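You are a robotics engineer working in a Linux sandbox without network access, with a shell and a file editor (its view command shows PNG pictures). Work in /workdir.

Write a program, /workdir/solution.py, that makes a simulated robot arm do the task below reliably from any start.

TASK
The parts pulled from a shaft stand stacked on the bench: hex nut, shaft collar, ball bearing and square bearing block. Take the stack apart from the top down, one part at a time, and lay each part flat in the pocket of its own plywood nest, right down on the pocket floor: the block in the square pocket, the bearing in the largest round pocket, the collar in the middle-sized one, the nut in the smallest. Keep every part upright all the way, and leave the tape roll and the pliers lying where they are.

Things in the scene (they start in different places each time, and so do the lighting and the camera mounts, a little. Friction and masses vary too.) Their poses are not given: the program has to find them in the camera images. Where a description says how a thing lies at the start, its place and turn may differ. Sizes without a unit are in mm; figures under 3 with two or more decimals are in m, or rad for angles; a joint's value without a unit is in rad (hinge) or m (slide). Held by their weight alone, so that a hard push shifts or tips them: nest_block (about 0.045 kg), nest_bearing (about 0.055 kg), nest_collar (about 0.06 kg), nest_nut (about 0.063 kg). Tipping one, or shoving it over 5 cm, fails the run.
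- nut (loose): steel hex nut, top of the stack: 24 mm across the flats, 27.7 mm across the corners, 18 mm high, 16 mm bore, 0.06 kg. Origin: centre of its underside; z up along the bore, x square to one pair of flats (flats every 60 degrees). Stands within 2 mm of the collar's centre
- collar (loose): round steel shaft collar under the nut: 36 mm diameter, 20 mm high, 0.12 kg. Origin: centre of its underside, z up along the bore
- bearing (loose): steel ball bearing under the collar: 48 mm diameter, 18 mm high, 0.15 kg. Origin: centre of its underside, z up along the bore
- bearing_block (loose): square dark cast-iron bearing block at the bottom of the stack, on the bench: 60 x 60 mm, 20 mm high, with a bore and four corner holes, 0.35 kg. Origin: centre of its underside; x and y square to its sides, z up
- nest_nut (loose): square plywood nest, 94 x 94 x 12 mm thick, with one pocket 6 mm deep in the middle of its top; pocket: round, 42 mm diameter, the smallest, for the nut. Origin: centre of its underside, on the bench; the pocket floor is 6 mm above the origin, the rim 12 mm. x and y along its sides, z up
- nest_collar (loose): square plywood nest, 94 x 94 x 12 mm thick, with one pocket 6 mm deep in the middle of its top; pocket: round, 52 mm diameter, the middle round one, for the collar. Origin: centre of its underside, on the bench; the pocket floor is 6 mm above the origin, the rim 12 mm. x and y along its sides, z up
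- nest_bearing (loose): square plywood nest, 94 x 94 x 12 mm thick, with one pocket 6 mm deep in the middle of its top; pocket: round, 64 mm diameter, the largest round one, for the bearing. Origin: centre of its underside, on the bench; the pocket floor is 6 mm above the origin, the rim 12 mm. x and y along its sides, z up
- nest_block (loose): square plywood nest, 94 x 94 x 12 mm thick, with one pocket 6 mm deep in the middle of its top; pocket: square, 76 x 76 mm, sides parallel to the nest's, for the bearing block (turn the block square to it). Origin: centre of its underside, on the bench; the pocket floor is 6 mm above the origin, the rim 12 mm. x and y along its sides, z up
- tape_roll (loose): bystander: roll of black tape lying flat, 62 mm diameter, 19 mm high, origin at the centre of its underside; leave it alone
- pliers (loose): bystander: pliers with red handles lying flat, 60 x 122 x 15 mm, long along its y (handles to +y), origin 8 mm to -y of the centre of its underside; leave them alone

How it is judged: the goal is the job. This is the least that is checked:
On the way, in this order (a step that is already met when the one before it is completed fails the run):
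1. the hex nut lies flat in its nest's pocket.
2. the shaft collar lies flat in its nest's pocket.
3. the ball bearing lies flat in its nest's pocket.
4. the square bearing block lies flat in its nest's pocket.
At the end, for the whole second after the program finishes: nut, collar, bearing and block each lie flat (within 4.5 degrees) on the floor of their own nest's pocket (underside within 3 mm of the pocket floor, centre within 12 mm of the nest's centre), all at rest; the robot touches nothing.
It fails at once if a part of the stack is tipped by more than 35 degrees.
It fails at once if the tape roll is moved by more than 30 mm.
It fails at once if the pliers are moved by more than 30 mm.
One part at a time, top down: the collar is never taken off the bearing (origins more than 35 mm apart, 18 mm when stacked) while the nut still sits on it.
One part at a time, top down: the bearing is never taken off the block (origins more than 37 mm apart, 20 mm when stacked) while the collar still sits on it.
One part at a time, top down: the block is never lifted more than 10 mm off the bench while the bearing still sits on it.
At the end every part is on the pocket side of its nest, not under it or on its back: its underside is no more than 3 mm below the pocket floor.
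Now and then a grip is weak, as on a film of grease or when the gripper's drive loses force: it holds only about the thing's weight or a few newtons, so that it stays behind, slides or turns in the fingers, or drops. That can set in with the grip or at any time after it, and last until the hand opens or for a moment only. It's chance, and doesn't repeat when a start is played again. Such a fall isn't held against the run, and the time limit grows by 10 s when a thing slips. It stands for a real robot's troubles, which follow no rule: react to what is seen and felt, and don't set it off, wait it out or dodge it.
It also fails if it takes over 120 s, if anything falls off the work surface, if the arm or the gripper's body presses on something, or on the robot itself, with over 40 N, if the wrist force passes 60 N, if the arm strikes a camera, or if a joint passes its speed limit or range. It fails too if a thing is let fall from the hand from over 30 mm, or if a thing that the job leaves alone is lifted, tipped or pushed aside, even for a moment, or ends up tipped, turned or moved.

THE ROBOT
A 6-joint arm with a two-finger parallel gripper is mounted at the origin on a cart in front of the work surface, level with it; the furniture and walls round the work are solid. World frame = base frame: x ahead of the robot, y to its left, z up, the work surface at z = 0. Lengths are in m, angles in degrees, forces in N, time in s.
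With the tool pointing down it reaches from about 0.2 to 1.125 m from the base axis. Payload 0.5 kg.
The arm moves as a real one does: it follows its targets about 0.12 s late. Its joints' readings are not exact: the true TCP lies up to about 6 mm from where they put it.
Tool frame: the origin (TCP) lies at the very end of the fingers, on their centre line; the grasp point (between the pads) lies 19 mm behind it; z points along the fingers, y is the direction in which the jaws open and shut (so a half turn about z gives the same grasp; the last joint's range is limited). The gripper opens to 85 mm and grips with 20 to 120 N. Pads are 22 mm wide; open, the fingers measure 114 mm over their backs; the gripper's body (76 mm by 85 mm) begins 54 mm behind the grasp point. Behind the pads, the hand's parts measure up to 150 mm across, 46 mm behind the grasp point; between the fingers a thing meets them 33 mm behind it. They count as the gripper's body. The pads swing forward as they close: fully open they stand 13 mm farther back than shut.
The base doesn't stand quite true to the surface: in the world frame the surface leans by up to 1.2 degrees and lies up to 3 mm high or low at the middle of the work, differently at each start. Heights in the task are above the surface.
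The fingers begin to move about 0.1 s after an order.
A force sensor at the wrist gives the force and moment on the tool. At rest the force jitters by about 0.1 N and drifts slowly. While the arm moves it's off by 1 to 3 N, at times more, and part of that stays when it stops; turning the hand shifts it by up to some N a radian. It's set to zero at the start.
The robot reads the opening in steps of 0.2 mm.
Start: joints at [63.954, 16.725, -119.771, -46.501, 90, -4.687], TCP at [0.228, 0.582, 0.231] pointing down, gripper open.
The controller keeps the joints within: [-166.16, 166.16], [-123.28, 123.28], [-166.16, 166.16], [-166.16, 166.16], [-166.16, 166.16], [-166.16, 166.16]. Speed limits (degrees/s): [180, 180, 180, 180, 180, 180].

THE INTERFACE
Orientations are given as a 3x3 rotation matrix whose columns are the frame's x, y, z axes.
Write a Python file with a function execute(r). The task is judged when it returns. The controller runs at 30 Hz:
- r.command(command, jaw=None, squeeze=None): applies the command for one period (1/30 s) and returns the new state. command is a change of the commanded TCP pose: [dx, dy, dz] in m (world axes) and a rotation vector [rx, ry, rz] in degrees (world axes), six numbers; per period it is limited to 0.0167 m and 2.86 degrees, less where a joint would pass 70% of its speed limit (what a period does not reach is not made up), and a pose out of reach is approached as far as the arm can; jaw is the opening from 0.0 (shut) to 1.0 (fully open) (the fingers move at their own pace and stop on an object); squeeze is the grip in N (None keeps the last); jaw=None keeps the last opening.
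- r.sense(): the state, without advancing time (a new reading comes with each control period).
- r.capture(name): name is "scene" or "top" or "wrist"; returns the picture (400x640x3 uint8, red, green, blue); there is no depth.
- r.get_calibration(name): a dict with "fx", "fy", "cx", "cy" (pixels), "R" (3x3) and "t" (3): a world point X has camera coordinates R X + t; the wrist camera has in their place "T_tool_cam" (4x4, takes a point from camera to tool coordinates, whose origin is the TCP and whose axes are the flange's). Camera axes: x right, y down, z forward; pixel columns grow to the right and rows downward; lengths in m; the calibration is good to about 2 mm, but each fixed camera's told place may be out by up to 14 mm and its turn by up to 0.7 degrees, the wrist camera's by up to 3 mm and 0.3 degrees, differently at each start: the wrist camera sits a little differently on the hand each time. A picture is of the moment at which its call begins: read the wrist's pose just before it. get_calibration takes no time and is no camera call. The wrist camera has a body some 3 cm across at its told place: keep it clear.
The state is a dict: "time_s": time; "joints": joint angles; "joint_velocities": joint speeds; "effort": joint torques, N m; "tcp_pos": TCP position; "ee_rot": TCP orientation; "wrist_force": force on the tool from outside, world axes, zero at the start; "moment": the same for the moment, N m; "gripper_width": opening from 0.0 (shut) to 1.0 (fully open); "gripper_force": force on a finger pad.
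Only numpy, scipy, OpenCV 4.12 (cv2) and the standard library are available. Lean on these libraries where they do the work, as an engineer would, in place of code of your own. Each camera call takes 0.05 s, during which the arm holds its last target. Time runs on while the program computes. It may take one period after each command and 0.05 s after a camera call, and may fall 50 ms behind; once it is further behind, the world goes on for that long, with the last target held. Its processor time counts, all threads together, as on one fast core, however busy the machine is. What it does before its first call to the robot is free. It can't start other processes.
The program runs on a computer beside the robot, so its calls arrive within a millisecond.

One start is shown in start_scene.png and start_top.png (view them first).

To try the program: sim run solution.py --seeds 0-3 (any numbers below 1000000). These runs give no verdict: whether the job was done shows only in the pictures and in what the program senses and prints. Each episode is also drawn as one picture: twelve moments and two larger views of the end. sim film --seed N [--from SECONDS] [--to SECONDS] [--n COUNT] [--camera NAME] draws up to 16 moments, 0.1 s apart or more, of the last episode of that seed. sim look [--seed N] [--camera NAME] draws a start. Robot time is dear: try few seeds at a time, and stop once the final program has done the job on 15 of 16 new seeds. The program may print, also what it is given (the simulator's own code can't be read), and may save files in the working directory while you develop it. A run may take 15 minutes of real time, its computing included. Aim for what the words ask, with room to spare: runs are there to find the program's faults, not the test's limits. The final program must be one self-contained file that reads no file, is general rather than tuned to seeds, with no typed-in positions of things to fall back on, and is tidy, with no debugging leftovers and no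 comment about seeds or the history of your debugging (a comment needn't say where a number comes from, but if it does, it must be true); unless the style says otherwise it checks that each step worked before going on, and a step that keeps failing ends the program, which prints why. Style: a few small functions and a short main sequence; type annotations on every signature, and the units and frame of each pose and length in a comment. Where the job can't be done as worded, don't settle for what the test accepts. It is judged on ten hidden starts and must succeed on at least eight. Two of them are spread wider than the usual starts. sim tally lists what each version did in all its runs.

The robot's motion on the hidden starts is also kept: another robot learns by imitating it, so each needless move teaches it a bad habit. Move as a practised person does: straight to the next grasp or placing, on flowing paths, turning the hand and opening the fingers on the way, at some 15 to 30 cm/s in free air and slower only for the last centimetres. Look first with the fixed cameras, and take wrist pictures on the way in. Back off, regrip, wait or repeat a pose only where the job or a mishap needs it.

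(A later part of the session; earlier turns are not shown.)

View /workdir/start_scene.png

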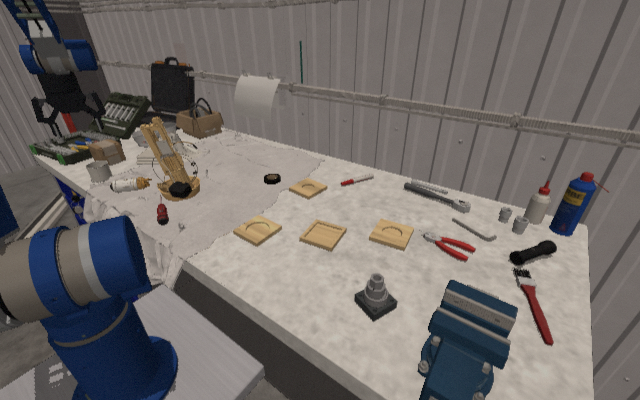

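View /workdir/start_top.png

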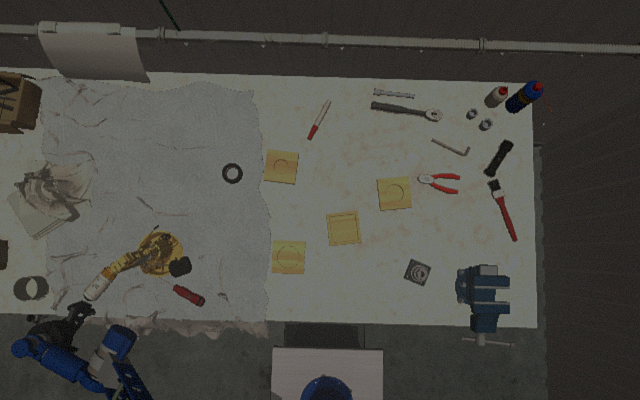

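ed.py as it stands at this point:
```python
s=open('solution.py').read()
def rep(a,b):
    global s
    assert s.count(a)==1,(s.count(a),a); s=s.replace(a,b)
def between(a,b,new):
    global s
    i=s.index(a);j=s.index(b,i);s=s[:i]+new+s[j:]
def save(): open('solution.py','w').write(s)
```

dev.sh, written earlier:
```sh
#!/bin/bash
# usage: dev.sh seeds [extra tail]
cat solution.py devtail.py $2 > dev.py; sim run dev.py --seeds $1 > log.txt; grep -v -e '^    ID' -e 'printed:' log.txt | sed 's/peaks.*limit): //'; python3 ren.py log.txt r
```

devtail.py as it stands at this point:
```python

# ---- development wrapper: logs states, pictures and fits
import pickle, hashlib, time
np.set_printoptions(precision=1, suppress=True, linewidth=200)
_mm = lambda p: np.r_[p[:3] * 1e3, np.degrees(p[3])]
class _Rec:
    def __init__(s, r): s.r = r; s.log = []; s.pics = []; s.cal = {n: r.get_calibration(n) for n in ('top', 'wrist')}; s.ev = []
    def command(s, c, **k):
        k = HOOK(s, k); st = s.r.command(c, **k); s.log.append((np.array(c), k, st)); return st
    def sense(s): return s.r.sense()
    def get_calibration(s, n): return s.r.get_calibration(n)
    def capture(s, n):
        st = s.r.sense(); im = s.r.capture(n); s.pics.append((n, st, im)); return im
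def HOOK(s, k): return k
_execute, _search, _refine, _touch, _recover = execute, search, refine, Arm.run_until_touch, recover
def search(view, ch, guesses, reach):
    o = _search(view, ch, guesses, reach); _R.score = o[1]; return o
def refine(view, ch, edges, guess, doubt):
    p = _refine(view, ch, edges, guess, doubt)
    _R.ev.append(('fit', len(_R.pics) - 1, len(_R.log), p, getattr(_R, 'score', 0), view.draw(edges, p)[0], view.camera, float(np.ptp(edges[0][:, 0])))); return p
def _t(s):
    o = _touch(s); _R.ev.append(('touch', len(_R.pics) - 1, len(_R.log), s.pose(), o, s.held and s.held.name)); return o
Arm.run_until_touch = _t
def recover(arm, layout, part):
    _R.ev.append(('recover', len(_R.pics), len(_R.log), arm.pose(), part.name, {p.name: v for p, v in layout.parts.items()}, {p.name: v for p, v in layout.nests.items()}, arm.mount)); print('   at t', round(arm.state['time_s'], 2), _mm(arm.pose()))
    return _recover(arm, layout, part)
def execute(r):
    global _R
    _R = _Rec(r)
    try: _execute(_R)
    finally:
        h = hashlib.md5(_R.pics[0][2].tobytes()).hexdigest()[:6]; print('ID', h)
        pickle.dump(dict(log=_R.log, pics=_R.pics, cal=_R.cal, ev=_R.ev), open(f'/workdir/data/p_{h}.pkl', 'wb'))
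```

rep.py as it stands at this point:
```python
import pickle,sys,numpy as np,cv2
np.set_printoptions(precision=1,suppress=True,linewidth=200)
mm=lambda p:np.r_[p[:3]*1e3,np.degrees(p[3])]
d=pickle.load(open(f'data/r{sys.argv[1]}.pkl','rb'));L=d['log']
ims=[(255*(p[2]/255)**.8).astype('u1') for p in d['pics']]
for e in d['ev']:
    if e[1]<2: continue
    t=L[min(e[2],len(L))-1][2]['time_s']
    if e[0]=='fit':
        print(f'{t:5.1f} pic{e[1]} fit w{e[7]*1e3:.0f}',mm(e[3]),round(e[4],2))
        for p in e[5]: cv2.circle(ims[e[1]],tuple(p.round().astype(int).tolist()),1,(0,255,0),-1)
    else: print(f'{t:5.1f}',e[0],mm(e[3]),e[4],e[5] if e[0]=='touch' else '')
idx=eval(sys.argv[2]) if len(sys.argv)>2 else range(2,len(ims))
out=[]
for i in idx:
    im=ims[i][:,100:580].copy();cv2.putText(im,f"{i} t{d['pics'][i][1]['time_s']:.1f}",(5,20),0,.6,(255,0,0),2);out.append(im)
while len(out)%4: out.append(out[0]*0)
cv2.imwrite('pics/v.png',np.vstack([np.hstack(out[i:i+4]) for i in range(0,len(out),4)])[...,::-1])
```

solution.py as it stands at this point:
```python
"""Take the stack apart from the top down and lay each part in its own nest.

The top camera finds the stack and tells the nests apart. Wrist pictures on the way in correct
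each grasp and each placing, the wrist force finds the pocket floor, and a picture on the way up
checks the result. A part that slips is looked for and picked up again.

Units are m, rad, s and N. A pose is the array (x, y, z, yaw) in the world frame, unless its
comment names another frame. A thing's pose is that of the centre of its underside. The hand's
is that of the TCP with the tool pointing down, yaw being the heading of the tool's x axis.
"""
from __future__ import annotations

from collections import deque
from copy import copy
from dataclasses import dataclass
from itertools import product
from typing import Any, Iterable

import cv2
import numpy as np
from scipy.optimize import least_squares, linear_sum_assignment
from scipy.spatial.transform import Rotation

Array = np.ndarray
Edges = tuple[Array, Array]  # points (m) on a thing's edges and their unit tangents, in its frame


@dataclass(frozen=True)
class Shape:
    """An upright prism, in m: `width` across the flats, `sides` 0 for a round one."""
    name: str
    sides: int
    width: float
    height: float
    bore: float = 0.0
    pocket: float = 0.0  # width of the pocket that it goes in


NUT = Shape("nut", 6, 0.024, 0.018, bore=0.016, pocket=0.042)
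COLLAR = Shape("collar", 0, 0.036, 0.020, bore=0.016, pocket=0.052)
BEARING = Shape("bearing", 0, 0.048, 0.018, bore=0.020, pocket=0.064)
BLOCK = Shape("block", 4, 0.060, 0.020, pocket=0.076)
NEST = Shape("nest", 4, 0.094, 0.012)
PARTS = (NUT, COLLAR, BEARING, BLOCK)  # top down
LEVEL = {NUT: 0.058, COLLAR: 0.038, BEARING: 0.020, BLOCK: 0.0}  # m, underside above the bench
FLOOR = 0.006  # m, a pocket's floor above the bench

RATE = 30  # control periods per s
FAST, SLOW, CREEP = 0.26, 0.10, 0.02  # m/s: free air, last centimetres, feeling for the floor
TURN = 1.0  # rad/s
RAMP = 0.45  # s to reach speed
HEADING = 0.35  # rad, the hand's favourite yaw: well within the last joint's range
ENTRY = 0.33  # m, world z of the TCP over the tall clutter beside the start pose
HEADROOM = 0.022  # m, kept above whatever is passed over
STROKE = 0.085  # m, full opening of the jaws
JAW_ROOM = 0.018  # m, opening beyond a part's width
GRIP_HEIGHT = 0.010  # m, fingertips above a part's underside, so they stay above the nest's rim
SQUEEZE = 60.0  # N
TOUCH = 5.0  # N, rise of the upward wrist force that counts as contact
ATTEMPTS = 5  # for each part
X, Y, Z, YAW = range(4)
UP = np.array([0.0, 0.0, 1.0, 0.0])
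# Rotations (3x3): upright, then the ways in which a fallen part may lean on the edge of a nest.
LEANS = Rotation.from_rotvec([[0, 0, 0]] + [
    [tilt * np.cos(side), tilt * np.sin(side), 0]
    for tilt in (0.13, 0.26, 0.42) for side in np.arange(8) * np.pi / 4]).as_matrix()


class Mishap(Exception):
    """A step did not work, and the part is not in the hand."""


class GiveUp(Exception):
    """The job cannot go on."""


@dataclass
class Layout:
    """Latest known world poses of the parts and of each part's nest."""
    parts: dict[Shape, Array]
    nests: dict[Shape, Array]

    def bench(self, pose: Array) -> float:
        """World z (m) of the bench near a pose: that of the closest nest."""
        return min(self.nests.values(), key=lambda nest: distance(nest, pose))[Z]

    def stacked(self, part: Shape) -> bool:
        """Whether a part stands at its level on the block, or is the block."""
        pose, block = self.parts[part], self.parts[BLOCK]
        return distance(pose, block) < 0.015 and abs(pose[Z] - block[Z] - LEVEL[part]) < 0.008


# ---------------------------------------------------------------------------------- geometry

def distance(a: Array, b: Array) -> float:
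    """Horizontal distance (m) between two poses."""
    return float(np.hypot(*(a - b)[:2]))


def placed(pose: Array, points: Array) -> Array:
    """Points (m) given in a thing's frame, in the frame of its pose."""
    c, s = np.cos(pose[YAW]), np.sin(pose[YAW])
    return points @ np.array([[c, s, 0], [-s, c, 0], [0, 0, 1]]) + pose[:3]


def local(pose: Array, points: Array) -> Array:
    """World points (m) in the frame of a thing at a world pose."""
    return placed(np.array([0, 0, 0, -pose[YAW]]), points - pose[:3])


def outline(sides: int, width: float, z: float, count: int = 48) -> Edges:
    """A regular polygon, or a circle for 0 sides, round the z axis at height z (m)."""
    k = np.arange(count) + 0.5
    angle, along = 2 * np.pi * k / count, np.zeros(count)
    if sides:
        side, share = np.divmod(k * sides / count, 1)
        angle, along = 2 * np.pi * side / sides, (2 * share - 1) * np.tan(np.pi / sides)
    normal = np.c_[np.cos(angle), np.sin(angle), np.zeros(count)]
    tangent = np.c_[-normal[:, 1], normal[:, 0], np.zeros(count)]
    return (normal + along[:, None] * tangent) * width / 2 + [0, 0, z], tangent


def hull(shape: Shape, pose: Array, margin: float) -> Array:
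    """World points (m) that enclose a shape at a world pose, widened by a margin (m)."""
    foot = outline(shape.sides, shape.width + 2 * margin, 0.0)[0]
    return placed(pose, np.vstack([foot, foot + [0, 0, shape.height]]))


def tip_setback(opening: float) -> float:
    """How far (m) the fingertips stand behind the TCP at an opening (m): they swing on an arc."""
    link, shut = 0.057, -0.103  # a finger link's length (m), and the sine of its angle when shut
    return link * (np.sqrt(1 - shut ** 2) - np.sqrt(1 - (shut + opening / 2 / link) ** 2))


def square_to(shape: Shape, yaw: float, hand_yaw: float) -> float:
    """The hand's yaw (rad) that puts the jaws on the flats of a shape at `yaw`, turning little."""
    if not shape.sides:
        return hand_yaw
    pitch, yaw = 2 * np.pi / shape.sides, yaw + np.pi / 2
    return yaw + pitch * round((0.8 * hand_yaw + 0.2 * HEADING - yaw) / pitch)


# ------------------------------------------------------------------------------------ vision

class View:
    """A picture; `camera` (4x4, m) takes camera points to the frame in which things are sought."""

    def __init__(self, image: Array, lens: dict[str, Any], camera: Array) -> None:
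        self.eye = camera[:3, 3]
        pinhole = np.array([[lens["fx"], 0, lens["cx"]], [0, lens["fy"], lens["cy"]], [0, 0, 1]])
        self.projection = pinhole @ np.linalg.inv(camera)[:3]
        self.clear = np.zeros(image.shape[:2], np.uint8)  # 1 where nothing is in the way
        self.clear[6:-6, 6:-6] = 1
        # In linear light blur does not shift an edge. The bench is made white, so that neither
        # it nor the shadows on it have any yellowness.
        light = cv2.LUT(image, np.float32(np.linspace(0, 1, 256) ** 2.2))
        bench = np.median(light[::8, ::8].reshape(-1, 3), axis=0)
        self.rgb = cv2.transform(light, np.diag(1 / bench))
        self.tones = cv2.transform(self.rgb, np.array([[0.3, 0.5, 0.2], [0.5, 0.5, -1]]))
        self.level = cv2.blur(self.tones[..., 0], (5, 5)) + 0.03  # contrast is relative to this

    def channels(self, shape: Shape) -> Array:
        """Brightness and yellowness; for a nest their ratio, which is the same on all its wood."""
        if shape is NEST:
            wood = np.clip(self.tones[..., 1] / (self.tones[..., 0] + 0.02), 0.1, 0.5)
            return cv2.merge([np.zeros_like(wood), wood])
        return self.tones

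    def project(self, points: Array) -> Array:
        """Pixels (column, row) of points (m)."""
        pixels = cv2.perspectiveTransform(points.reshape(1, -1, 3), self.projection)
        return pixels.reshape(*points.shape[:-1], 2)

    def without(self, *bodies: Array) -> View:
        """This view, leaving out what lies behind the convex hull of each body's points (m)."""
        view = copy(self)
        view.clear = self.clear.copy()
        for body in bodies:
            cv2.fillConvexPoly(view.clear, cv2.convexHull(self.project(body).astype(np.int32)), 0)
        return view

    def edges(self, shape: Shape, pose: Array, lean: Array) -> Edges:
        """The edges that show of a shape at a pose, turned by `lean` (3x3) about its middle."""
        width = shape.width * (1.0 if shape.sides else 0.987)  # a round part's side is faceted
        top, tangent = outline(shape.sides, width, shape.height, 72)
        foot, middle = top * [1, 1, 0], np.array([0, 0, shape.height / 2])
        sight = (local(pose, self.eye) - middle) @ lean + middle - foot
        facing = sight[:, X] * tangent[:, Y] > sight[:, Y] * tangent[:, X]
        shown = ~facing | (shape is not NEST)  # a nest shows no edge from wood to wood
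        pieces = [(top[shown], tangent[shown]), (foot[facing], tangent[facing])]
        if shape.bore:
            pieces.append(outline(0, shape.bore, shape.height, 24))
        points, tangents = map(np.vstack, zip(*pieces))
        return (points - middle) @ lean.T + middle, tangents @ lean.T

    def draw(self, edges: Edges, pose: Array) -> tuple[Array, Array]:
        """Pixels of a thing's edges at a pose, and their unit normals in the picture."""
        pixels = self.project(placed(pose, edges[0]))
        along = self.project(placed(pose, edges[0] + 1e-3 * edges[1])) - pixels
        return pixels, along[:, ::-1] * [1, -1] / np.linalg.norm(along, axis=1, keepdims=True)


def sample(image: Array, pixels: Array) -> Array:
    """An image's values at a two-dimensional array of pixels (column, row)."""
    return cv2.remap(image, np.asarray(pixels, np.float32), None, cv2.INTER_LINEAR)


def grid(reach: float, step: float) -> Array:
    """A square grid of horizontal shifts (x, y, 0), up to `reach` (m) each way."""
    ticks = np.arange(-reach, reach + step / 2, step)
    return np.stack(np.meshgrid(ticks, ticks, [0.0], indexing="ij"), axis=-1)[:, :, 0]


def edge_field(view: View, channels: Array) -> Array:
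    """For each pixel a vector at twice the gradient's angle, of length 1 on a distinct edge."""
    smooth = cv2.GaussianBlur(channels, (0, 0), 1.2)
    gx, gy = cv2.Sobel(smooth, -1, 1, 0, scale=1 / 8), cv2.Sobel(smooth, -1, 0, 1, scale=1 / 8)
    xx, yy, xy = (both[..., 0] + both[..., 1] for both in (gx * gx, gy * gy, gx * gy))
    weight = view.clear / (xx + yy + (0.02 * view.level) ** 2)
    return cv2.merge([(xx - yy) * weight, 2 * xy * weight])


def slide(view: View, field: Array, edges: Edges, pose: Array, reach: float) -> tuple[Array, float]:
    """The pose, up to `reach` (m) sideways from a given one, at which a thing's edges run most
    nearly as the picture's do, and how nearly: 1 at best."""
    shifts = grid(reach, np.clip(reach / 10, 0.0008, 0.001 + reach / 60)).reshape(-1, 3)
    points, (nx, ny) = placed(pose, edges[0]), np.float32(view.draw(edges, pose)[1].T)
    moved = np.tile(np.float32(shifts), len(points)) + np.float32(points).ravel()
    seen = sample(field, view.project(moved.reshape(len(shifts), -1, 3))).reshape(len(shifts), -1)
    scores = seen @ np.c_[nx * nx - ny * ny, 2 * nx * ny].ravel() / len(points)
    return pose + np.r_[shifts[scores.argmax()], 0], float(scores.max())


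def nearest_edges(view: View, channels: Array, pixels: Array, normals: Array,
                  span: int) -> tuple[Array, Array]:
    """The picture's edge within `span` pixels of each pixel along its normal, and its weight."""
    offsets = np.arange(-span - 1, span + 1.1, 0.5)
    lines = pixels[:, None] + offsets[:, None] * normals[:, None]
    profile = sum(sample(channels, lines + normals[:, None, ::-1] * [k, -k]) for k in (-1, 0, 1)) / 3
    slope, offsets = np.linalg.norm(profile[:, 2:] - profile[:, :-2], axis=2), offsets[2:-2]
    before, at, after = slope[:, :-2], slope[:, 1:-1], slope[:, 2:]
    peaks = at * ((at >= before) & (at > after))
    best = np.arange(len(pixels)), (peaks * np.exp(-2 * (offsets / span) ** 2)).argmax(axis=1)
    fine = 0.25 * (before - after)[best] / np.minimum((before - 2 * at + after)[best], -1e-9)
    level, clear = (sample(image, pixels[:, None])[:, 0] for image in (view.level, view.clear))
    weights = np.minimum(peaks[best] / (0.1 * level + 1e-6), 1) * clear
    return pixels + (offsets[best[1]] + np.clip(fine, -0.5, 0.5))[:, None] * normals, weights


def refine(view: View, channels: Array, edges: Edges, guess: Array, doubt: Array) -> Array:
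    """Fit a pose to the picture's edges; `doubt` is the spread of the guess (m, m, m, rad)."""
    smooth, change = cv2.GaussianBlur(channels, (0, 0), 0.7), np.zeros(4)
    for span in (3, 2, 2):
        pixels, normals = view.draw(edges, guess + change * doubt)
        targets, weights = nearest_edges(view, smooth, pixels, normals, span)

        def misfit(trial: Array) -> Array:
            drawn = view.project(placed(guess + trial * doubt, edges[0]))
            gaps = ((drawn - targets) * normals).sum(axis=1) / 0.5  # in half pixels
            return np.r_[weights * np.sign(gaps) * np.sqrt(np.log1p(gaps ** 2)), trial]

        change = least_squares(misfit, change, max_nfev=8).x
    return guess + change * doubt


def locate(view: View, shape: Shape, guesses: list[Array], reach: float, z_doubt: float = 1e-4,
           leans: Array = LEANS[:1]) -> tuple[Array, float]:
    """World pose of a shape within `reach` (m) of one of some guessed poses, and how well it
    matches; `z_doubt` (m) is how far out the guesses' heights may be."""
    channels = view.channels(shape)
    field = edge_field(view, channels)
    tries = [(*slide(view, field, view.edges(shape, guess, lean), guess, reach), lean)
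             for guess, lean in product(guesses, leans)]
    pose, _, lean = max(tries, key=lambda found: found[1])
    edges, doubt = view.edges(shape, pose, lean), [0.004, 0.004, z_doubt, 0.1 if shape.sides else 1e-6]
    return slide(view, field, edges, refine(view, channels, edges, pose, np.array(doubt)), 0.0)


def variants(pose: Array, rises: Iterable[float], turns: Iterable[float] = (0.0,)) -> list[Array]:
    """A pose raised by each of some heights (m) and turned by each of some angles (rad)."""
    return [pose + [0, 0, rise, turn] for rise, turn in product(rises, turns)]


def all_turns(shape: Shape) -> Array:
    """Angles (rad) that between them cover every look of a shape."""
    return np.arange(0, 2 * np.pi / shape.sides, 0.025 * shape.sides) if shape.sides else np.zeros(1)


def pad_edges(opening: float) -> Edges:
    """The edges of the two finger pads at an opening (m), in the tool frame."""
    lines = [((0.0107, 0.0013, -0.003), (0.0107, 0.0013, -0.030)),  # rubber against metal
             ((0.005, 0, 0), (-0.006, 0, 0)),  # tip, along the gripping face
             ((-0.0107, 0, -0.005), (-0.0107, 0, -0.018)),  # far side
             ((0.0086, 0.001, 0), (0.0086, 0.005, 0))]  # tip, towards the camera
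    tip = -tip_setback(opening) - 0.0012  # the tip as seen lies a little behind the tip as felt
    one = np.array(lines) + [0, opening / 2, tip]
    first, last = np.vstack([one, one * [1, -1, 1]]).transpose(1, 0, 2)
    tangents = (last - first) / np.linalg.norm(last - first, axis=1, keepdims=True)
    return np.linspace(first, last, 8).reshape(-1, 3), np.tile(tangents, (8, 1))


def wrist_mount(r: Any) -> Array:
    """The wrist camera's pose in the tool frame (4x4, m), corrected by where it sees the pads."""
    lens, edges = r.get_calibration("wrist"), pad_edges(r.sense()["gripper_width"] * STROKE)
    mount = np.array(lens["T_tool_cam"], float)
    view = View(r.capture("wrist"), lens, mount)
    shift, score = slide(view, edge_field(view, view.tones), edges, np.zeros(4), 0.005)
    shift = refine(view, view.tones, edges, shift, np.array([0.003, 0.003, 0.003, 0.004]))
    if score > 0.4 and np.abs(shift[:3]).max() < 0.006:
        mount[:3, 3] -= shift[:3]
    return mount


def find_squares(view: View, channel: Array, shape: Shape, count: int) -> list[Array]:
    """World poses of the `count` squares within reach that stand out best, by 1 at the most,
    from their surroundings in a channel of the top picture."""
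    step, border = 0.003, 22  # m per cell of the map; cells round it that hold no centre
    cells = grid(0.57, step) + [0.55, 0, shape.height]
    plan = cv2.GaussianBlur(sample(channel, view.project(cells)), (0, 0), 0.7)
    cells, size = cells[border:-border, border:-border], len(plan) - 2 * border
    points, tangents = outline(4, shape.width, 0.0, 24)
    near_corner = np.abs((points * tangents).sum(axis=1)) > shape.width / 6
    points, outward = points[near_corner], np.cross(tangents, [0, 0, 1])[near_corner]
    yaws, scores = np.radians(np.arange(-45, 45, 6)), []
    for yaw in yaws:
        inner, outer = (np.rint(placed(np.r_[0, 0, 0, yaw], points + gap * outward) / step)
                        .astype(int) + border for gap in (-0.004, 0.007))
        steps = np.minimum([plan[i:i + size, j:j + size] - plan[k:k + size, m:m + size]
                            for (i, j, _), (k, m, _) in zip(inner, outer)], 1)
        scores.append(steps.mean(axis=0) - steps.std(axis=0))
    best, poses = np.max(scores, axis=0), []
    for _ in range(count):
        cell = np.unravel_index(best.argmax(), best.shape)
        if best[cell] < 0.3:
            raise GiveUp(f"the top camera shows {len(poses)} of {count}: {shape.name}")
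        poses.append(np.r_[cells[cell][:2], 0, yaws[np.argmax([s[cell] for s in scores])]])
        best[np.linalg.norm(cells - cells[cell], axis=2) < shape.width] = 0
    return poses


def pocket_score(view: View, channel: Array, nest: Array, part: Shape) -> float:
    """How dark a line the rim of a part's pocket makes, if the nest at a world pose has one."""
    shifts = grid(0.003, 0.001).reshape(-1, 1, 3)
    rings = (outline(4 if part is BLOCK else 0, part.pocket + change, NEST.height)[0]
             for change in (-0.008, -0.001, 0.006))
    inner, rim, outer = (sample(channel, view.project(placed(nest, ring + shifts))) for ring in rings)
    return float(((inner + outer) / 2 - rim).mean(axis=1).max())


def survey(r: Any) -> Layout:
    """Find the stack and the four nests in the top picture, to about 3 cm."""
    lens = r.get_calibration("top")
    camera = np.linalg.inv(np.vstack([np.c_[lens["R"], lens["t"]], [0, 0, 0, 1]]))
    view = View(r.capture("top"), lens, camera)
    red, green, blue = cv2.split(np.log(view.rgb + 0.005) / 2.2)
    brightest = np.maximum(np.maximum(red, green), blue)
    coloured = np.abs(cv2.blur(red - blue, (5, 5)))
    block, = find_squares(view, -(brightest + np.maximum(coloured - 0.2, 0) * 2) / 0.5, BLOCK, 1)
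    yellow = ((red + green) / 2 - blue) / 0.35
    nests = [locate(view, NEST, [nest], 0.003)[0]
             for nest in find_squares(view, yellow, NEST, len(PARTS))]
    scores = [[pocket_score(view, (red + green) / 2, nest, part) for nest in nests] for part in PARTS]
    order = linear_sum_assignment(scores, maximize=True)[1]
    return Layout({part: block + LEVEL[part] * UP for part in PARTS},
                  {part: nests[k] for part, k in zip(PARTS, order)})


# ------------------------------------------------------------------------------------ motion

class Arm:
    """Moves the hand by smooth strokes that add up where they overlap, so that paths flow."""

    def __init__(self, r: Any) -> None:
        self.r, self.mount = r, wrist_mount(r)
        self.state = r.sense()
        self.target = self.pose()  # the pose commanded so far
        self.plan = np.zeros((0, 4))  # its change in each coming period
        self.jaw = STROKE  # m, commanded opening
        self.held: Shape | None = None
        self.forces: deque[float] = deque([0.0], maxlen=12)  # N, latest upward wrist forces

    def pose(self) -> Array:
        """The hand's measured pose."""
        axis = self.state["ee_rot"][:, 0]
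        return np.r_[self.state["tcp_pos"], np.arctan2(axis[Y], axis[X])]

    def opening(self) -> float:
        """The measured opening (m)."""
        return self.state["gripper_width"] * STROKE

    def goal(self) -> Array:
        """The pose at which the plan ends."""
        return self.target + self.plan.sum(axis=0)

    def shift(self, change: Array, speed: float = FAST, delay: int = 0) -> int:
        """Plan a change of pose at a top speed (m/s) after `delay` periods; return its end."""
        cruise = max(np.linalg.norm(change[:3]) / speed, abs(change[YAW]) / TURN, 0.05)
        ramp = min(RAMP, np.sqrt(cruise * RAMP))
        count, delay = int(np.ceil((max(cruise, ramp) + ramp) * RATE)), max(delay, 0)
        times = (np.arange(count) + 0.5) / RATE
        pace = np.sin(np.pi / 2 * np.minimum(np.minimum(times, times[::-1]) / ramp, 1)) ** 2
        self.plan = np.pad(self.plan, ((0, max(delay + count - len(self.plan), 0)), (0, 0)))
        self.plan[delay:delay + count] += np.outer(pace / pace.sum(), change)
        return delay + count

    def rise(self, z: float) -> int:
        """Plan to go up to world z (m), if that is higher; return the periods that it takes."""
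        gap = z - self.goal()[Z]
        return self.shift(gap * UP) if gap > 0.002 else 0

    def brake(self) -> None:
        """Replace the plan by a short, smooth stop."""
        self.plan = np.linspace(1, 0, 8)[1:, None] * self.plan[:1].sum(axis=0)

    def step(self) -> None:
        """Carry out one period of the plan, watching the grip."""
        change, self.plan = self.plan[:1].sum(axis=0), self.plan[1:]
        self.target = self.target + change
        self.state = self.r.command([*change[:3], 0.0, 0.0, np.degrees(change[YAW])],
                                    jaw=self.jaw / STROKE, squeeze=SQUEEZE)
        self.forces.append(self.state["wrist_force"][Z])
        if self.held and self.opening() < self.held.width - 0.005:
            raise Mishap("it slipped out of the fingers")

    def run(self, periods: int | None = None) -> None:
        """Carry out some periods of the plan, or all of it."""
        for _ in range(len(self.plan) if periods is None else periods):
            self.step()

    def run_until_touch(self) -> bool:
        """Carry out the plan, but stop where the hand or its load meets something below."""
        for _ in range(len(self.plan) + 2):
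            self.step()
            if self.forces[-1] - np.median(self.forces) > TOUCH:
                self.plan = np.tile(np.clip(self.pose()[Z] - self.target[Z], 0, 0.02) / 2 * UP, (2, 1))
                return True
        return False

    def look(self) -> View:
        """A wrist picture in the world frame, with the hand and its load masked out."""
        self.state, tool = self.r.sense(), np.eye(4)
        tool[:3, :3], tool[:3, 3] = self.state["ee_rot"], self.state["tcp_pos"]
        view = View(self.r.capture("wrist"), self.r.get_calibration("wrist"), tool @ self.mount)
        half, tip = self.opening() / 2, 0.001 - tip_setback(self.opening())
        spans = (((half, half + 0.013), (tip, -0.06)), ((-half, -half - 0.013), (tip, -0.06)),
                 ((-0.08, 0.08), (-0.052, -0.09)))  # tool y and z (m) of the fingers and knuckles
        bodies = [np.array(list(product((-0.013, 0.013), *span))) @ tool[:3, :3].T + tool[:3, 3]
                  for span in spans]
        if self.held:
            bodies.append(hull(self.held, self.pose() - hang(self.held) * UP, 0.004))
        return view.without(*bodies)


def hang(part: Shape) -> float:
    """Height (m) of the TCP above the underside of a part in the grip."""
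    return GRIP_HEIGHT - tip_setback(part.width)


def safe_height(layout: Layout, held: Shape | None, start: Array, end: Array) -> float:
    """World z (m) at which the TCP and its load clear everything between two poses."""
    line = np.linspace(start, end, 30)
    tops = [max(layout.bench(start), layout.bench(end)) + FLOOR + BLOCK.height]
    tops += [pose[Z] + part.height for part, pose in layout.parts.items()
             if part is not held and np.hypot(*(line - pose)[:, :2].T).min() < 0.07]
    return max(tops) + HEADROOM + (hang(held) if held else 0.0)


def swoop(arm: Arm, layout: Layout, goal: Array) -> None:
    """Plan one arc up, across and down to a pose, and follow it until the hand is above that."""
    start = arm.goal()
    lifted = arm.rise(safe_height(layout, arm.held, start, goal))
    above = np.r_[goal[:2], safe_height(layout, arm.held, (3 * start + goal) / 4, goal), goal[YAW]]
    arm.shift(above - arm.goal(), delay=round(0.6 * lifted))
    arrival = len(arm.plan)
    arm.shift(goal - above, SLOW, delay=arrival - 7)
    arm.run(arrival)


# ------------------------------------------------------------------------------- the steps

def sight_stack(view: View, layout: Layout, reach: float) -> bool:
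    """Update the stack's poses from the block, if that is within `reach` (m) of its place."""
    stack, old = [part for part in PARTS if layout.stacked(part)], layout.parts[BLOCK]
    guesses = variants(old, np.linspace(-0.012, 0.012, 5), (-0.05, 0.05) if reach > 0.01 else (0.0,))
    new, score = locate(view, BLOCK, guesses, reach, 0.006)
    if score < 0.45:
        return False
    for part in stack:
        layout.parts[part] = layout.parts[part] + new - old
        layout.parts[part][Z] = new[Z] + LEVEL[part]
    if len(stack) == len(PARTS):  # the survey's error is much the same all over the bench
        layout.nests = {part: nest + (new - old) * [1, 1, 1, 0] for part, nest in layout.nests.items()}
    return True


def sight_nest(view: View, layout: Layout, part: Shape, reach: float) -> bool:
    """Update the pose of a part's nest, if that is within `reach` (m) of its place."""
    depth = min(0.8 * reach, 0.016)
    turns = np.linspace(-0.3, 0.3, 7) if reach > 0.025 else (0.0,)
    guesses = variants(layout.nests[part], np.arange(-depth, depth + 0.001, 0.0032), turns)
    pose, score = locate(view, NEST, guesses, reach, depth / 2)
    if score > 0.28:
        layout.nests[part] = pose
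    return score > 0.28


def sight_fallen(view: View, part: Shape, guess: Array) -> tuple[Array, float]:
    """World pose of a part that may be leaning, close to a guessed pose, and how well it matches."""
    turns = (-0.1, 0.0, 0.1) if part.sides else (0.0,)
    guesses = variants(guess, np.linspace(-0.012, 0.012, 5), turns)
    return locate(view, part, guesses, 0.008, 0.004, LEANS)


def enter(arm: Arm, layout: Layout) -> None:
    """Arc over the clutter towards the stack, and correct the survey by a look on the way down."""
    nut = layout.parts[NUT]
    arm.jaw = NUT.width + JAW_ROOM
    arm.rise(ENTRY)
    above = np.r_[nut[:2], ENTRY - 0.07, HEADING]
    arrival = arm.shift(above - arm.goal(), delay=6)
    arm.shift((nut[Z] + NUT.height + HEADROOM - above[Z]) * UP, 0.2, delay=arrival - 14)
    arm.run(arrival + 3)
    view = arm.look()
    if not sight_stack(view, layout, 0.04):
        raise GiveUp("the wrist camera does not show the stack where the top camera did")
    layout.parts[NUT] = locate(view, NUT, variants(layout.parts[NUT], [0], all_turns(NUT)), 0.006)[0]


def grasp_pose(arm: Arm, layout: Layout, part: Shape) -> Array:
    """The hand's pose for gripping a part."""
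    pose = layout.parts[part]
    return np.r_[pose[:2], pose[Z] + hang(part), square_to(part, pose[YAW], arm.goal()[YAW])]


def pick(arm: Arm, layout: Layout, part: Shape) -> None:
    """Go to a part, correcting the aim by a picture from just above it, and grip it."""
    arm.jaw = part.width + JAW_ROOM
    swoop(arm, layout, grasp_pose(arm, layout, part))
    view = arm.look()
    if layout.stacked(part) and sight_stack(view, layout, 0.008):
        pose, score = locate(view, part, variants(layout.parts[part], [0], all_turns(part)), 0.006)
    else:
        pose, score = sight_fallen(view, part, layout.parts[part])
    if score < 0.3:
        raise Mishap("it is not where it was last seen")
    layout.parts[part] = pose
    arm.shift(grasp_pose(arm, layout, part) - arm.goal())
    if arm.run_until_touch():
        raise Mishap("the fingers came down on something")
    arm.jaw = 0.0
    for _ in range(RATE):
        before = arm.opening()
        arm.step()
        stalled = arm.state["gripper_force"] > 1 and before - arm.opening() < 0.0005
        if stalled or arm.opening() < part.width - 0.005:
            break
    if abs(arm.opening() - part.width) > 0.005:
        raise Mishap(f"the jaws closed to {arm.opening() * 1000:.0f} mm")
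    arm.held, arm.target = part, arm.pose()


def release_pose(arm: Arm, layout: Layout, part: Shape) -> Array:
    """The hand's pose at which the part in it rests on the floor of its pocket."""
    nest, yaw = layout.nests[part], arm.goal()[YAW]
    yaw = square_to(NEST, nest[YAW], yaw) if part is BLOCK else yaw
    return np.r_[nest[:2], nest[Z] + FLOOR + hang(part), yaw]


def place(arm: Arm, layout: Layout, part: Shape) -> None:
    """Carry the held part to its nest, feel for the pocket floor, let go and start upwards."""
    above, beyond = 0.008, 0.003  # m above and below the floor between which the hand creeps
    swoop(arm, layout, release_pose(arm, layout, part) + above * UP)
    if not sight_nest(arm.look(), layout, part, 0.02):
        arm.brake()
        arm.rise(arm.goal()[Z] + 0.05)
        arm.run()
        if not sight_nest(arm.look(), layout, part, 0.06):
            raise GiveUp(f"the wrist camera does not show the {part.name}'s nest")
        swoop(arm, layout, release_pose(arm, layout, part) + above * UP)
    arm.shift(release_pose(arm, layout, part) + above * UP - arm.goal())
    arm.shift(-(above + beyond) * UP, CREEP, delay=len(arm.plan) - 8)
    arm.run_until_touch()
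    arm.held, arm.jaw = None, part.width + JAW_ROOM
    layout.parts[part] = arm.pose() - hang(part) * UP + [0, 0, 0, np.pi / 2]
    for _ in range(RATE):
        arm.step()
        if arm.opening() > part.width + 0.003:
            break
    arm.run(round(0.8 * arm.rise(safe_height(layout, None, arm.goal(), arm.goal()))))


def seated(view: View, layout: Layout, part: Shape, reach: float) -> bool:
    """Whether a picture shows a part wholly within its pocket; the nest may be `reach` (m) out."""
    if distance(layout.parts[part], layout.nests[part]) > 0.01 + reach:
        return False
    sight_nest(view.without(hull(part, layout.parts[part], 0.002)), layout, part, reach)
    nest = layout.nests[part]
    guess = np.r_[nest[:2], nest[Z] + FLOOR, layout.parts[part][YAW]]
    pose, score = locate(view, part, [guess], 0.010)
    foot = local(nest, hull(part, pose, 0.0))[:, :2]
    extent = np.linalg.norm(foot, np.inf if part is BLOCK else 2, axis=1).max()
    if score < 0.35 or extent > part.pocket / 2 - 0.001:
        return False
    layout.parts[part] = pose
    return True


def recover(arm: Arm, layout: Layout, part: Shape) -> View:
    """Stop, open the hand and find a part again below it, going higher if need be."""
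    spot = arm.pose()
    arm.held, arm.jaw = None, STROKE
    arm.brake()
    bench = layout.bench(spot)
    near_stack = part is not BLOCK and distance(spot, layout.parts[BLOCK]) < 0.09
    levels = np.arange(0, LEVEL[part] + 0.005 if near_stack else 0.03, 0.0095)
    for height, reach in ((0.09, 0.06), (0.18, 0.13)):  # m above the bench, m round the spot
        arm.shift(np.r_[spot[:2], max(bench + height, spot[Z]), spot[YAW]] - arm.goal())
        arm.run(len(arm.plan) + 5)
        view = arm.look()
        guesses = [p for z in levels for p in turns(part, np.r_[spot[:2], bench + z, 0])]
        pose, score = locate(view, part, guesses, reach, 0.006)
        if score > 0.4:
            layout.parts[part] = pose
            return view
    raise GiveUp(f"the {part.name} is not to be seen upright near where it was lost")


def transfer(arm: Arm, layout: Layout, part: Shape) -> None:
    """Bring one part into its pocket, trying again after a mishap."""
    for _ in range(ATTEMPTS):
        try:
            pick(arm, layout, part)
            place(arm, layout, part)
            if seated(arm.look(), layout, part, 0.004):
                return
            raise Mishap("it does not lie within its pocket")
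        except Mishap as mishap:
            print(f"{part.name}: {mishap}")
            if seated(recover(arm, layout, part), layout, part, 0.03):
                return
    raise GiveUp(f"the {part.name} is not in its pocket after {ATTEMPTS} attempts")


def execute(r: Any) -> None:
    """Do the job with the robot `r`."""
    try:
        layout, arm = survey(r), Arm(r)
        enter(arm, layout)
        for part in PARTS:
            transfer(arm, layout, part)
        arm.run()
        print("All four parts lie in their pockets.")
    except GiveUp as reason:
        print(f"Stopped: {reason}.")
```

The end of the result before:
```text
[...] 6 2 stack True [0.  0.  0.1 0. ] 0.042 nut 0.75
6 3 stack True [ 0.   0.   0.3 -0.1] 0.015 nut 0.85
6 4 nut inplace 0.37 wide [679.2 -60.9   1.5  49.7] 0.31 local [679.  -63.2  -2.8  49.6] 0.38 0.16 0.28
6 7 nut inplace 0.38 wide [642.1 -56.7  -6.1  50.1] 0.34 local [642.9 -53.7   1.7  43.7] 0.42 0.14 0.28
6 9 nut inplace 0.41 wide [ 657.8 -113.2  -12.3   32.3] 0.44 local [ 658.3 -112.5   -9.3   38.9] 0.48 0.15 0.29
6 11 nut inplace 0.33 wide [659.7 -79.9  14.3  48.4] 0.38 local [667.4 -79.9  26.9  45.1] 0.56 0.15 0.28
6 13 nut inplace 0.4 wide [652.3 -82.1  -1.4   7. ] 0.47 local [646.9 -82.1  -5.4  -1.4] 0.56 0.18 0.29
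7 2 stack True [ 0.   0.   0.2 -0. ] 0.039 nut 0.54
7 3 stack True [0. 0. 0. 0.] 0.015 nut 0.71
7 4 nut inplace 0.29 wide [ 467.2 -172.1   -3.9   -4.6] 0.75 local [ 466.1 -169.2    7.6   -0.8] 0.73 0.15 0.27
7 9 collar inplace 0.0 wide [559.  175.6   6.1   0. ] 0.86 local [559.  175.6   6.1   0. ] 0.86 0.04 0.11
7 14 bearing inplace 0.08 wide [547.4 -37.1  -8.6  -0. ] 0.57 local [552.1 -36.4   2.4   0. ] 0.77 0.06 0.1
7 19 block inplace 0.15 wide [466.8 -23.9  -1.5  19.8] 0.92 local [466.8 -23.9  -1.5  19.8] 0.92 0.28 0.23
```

```bash
cd /workdir; python3 - <<'E'
from ed import *
between('    nests: dict[Shape, Array]\n','\n\n# ------------------------------------------------------------------------','''    nests: dict[Shape, Array]
    stack: set[Shape]  # the parts that still stand at their level in the stack

    def bench(self, pose: Array) -> float:
        """World z (m) of the bench near a pose: that of the closest nest."""
        return min(self.nests.values(), key=lambda nest: distance(nest, pose))[Z]
''')
rep('''{part: nests[k] for part, k in zip(PARTS, order)})''','''{part: nests[k] for part, k in zip(PARTS, order)}, set(PARTS))''')
rep('''    stack, old = [part for part in PARTS if layout.stacked(part)], layout.parts[BLOCK]
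''','''    old = layout.parts[BLOCK]
''')
rep('''    for part in stack:
        layout.parts[part] = layout.parts[part] + new - old
        layout.parts[part][Z] = new[Z] + LEVEL[part]
    if len(stack) == len(PARTS):''','''    for part in layout.stack:
        layout.parts[part] = layout.parts[part] + new - old
    if NUT in layout.stack:''')
rep('''    return locate(view, part, guesses, 0.008, 0.004, LEANS)
''','''    upright = locate(view, part, guesses, 0.008, 0.004)
    leaning = locate(view, part, guesses, 0.008, 0.004, LEANS)
    return leaning if leaning[1] > upright[1] + 0.05 else upright


def find_again(view: View, layout: Layout, part: Shape, spot: Array, reach: float) -> bool:
    """Update the pose of a part that was lost within `reach` (m) of a pose, if it is to be seen."""
    last, distinct = layout.parts[part], 0.62
    if part in layout.stack:
        pose, score = locate(view, part, variants(last, [0], all_turns(part)), 0.03)
        left_behind = distance(spot, last) < 0.015 and distance(pose, last) < 0.008
        if score > (0.35 if left_behind and part is not BLOCK else distinct):
            layout.parts[part] = pose
            return True
    bench = np.r_[spot[:2], layout.bench(spot), 0]
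    rough, _ = locate(view, part, variants(bench, (-0.004, 0.008, 0.02), all_turns(part)), reach, 0.006)
    pose, score = sight_fallen(view, part, rough)
    if score > distinct:
        layout.parts[part] = pose
        layout.stack.discard(part)
    return score > distinct
''')
rep('''    if layout.stacked(part) and sight_stack(view, layout, 0.008):
''','''    if part in layout.stack:
        sight_stack(view, layout, 0.008)
''')
rep('''def place(arm: Arm, layout: Layout, part: Shape) -> None:
    """Carry the held part to its nest, feel for the pocket floor, let go and start upwards."""''','''def place(arm: Arm, layout: Layout, part: Shape) -> bool:
    """Carry the held part to its nest, feel for the pocket floor, let go and start upwards.
    Return whether the hand got as far down as the floor allows."""''')
rep('''    arm.run_until_touch()
    arm.held, arm.jaw = None, part.width + JAW_ROOM
''','''    arm.run_until_touch()
    right_down = arm.pose()[Z] < release_pose(arm, layout, part)[Z] + 0.004
    arm.held, arm.jaw = None, part.width + JAW_ROOM
    layout.stack.discard(part)
''')
rep('''arm.goal(), arm.goal()))))
''','''arm.goal(), arm.goal()))))
    return right_down
''')
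between('def seated','def execute','''def seated(view: View, layout: Layout, part: Shape, margin: float) -> bool:
    """Whether a picture shows a part in its pocket, at least `margin` (m) from the wall."""
    nest = layout.nests[part]
    guess = np.r_[nest[:2], nest[Z] + FLOOR, layout.parts[part][YAW]]
    pose, score = locate(view, part, [guess], 0.010)
    foot = local(nest, hull(part, pose, 0.0))[:, :2]
    extent = np.linalg.norm(foot, np.inf if part is BLOCK else 2, axis=1).max()
    if score < 0.5 or extent > part.pocket / 2 - margin:
        return False
    layout.parts[part] = pose
    return True


def recover(arm: Arm, layout: Layout, part: Shape) -> bool:
    """Stop and find a part again below the hand; return whether it lies well in its pocket."""
    spot, arm.held = arm.pose(), None
    arm.brake()
    # Height above the bench, reach round the spot and opening (m): a near look, then a wide one.
    for height, reach, arm.jaw in ((0.08, 0.06, part.width + JAW_ROOM), (0.17, 0.12, STROKE)):
        arm.shift(np.r_[spot[:2], max(layout.bench(spot) + height, spot[Z]), spot[YAW]] - arm.goal())
        arm.run(len(arm.plan) + 5)
        view = arm.look()
        if find_again(view, layout, part, spot, reach):
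            return (distance(layout.parts[part], layout.nests[part]) < 0.06
                    and sight_nest(view, layout, part, 0.03) and seated(view, layout, part, WIDE_GAP))
    raise GiveUp(f"the {part.name} is not to be seen upright near where it was lost")


def transfer(arm: Arm, layout: Layout, part: Shape) -> None:
    """Bring one part into its pocket, trying again after a mishap."""
    for _ in range(ATTEMPTS):
        try:
            pick(arm, layout, part)
            right_down = place(arm, layout, part)
            view = arm.look()
            sight_nest(view, layout, part, 0.004)
            if seated(view, layout, part, GAP if right_down else WIDE_GAP):
                return
            raise Mishap("it is not clearly within its pocket")
        except Mishap as mishap:
            print(f"{part.name}: {mishap}")
            if recover(arm, layout, part):
                return
    raise GiveUp(f"the {part.name} is not in its pocket after {ATTEMPTS} attempts")


''')
rep('''ATTEMPTS = 5''','''GAP = 0.001  # m, least gap to the pocket's wall of a part that was felt to be on the floor
WIDE_GAP = 0.005  # m, the same for any other: one that leans on the rim looks further in than it is
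ATTEMPTS = 5''')
save()
E
python3 - <<'E'
import re
s=open('/workdir/devtail.py').read()
a=s.index('_execute, _search');b=s.index('def _t(s)')
s=s[:a]+'''_execute, _locate, _touch, _recover = execute, locate, Arm.run_until_touch, recover
def locate(view, shape, guesses, reach, z_doubt=1e-4, leans=LEANS[:1]):
    p, sc = _locate(view, shape, guesses, reach, z_doubt, leans)
    _R.ev.append(('fit', len(_R.pics) - 1, len(_R.log), p, sc, view.draw(view.edges(shape, p, LEANS[0]), p)[0], len(leans), shape.width)); return p, sc
'''+s[b:]
open('/workdir/devtail.py','w').write(s)
E
sed -i "s/mm(e\[3\]),round(e\[4\],2))/mm(e[3]),round(e[4],2),'lean' if np.size(e[6])==1 and e[6]>1 else '')/" rep.py
cat > fn.py <<'E'
import pickle,glob,numpy as np
v=[]
for f in glob.glob('data/r*.pkl'):
    d=pickle.load(open(f,'rb'));F=np.array([l[2]['wrist_force'][2] for l in d['log']]);last=0
    for e in d['ev']:
        if e[0]=='fit': last=e[2]
        if e[0]=='touch' and e[2]-3>last: v.append(max(F[i]-np.median(F[i-11:i+1]) for i in range(last,e[2]-3)))
print(len(v),np.sort(v)[::-1][:12].round(1))
E
python3 fn.py; ./dev.sh 8-11 droptail.py
```

```text
65 [4.6 1.8 1.6 1.3 1.3 1.3 1.2 1.2 1.2 1.1 1.1 1.1]
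seed 8: ran (46.18 s, 3.09 s of it while the program computed)
  {'wrist_N': 12.57, 'joint_speed': 0.25}
    nut: it slipped out of the fingers
       at t 7.54 [455.6 -76.7  83.7  -0.4]
    collar: it slipped out of the fingers
       at t 16.88 [642.7 114.9  71.9   8.5]
    bearing: it slipped out of the fingers
       at t 25.52 [ 599.5 -128.1   54.7    8.6]
    bearing: it slipped out of the fingers
       at t 28.83 [ 556.6 -149.5   23.2    8.6]
    block: it slipped out of the fingers
       at t 39.31 [470.6 134.2  53.8   4.8]
    All four parts lie in their pockets.
seed 9: ran (48.1 s, 2.68 s of it while the program computed)
  {'wrist_N': 9.34, 'joint_speed': 0.27}
    nut: it slipped out of the fingers
       at t 7.1 [522.2 111.   77.7  41.1]
    collar: it slipped out of the fingers
       at t 17.73 [ 537.9 -106.5   67.2   35.5]
    collar: it is not clearly within its pocket
       at t 22.64 [ 504.2 -207.3   35.4   35.6]
    bearing: it slipped out of the fingers
       at t 31.38 [599.6  77.5  59.3  35.6]
    block: it slipped out of the fingers
       at t 41.08 [ 648.6 -120.9   57.6    6.9]
    All four parts lie in their pockets.
seed 10: ran (36.25 s, 2.58 s of it while the program computed)
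  {'wrist_N': 14.69, 'joint_speed': 0.27}
    nut: it slipped out of the fingers
       at t 7.95 [556.6  92.9  58.   42.9]
    collar: it slipped out of the fingers
       at t 16.52 [ 517.1 -105.    67.4   48.1]
    bearing: it slipped out of the fingers
       at t 24.61 [625.2 -85.8  61.8  48. ]
    bearing: the fingers came down on something
       at t 26.92 [ 589.4 -102.8   11.1   48. ]
    bearing: the fingers came down on something
       at t 29.21 [ 589.9 -103.    11.3   47.8]
    bearing: the fingers came down on something
       at t 31.5 [ 589.7 -102.5   11.4   47.7]
    bearing: the fingers came down on something
       at t 33.83 [ 590.9 -102.4   11.2   47.6]
    Stopped: the bearing is not in its pocket after 5 attempts.
seed 11: ran (31.52 s, 2.42 s of it while the program computed)
  {'wrist_N': 13.93, 'joint_speed': 0.26}
    nut: the jaws closed to 18 mm
       at t 4.95 [495.7 147.8  69.2  -4.8]
    nut: it slipped out of the fingers
       at t 8.18 [463.3   0.2  75.4  -4.8]
    collar: it slipped out of the fingers
       at t 19.88 [548.7 -56.8  62.7  -3.7]
    collar: the fingers came down on something
       at t 22.19 [552.8 -53.8   3.2  -3.7]
    collar: the fingers came down on something
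       at t 24.5 [552.6 -53.6   3.2  -3.6]
    collar: the fingers came down on something
       at t 26.8 [552.8 -54.    3.2  -3.6]
    collar: the fingers came down on something
       at t 29.11 [552.7 -54.6   3.2  -3.6]
    Stopped: the collar is not in its pocket after 5 attempts.
seed 8 drawn, picture: /workdir/pics/film_40_8.png
seed 9 drawn, picture: /workdir/pics/film_40_9.png
seed 10 drawn, picture: /workdir/pics/film_40_10.png
seed 11 drawn, picture: /workdir/pics/film_40_11.png
4 run
```

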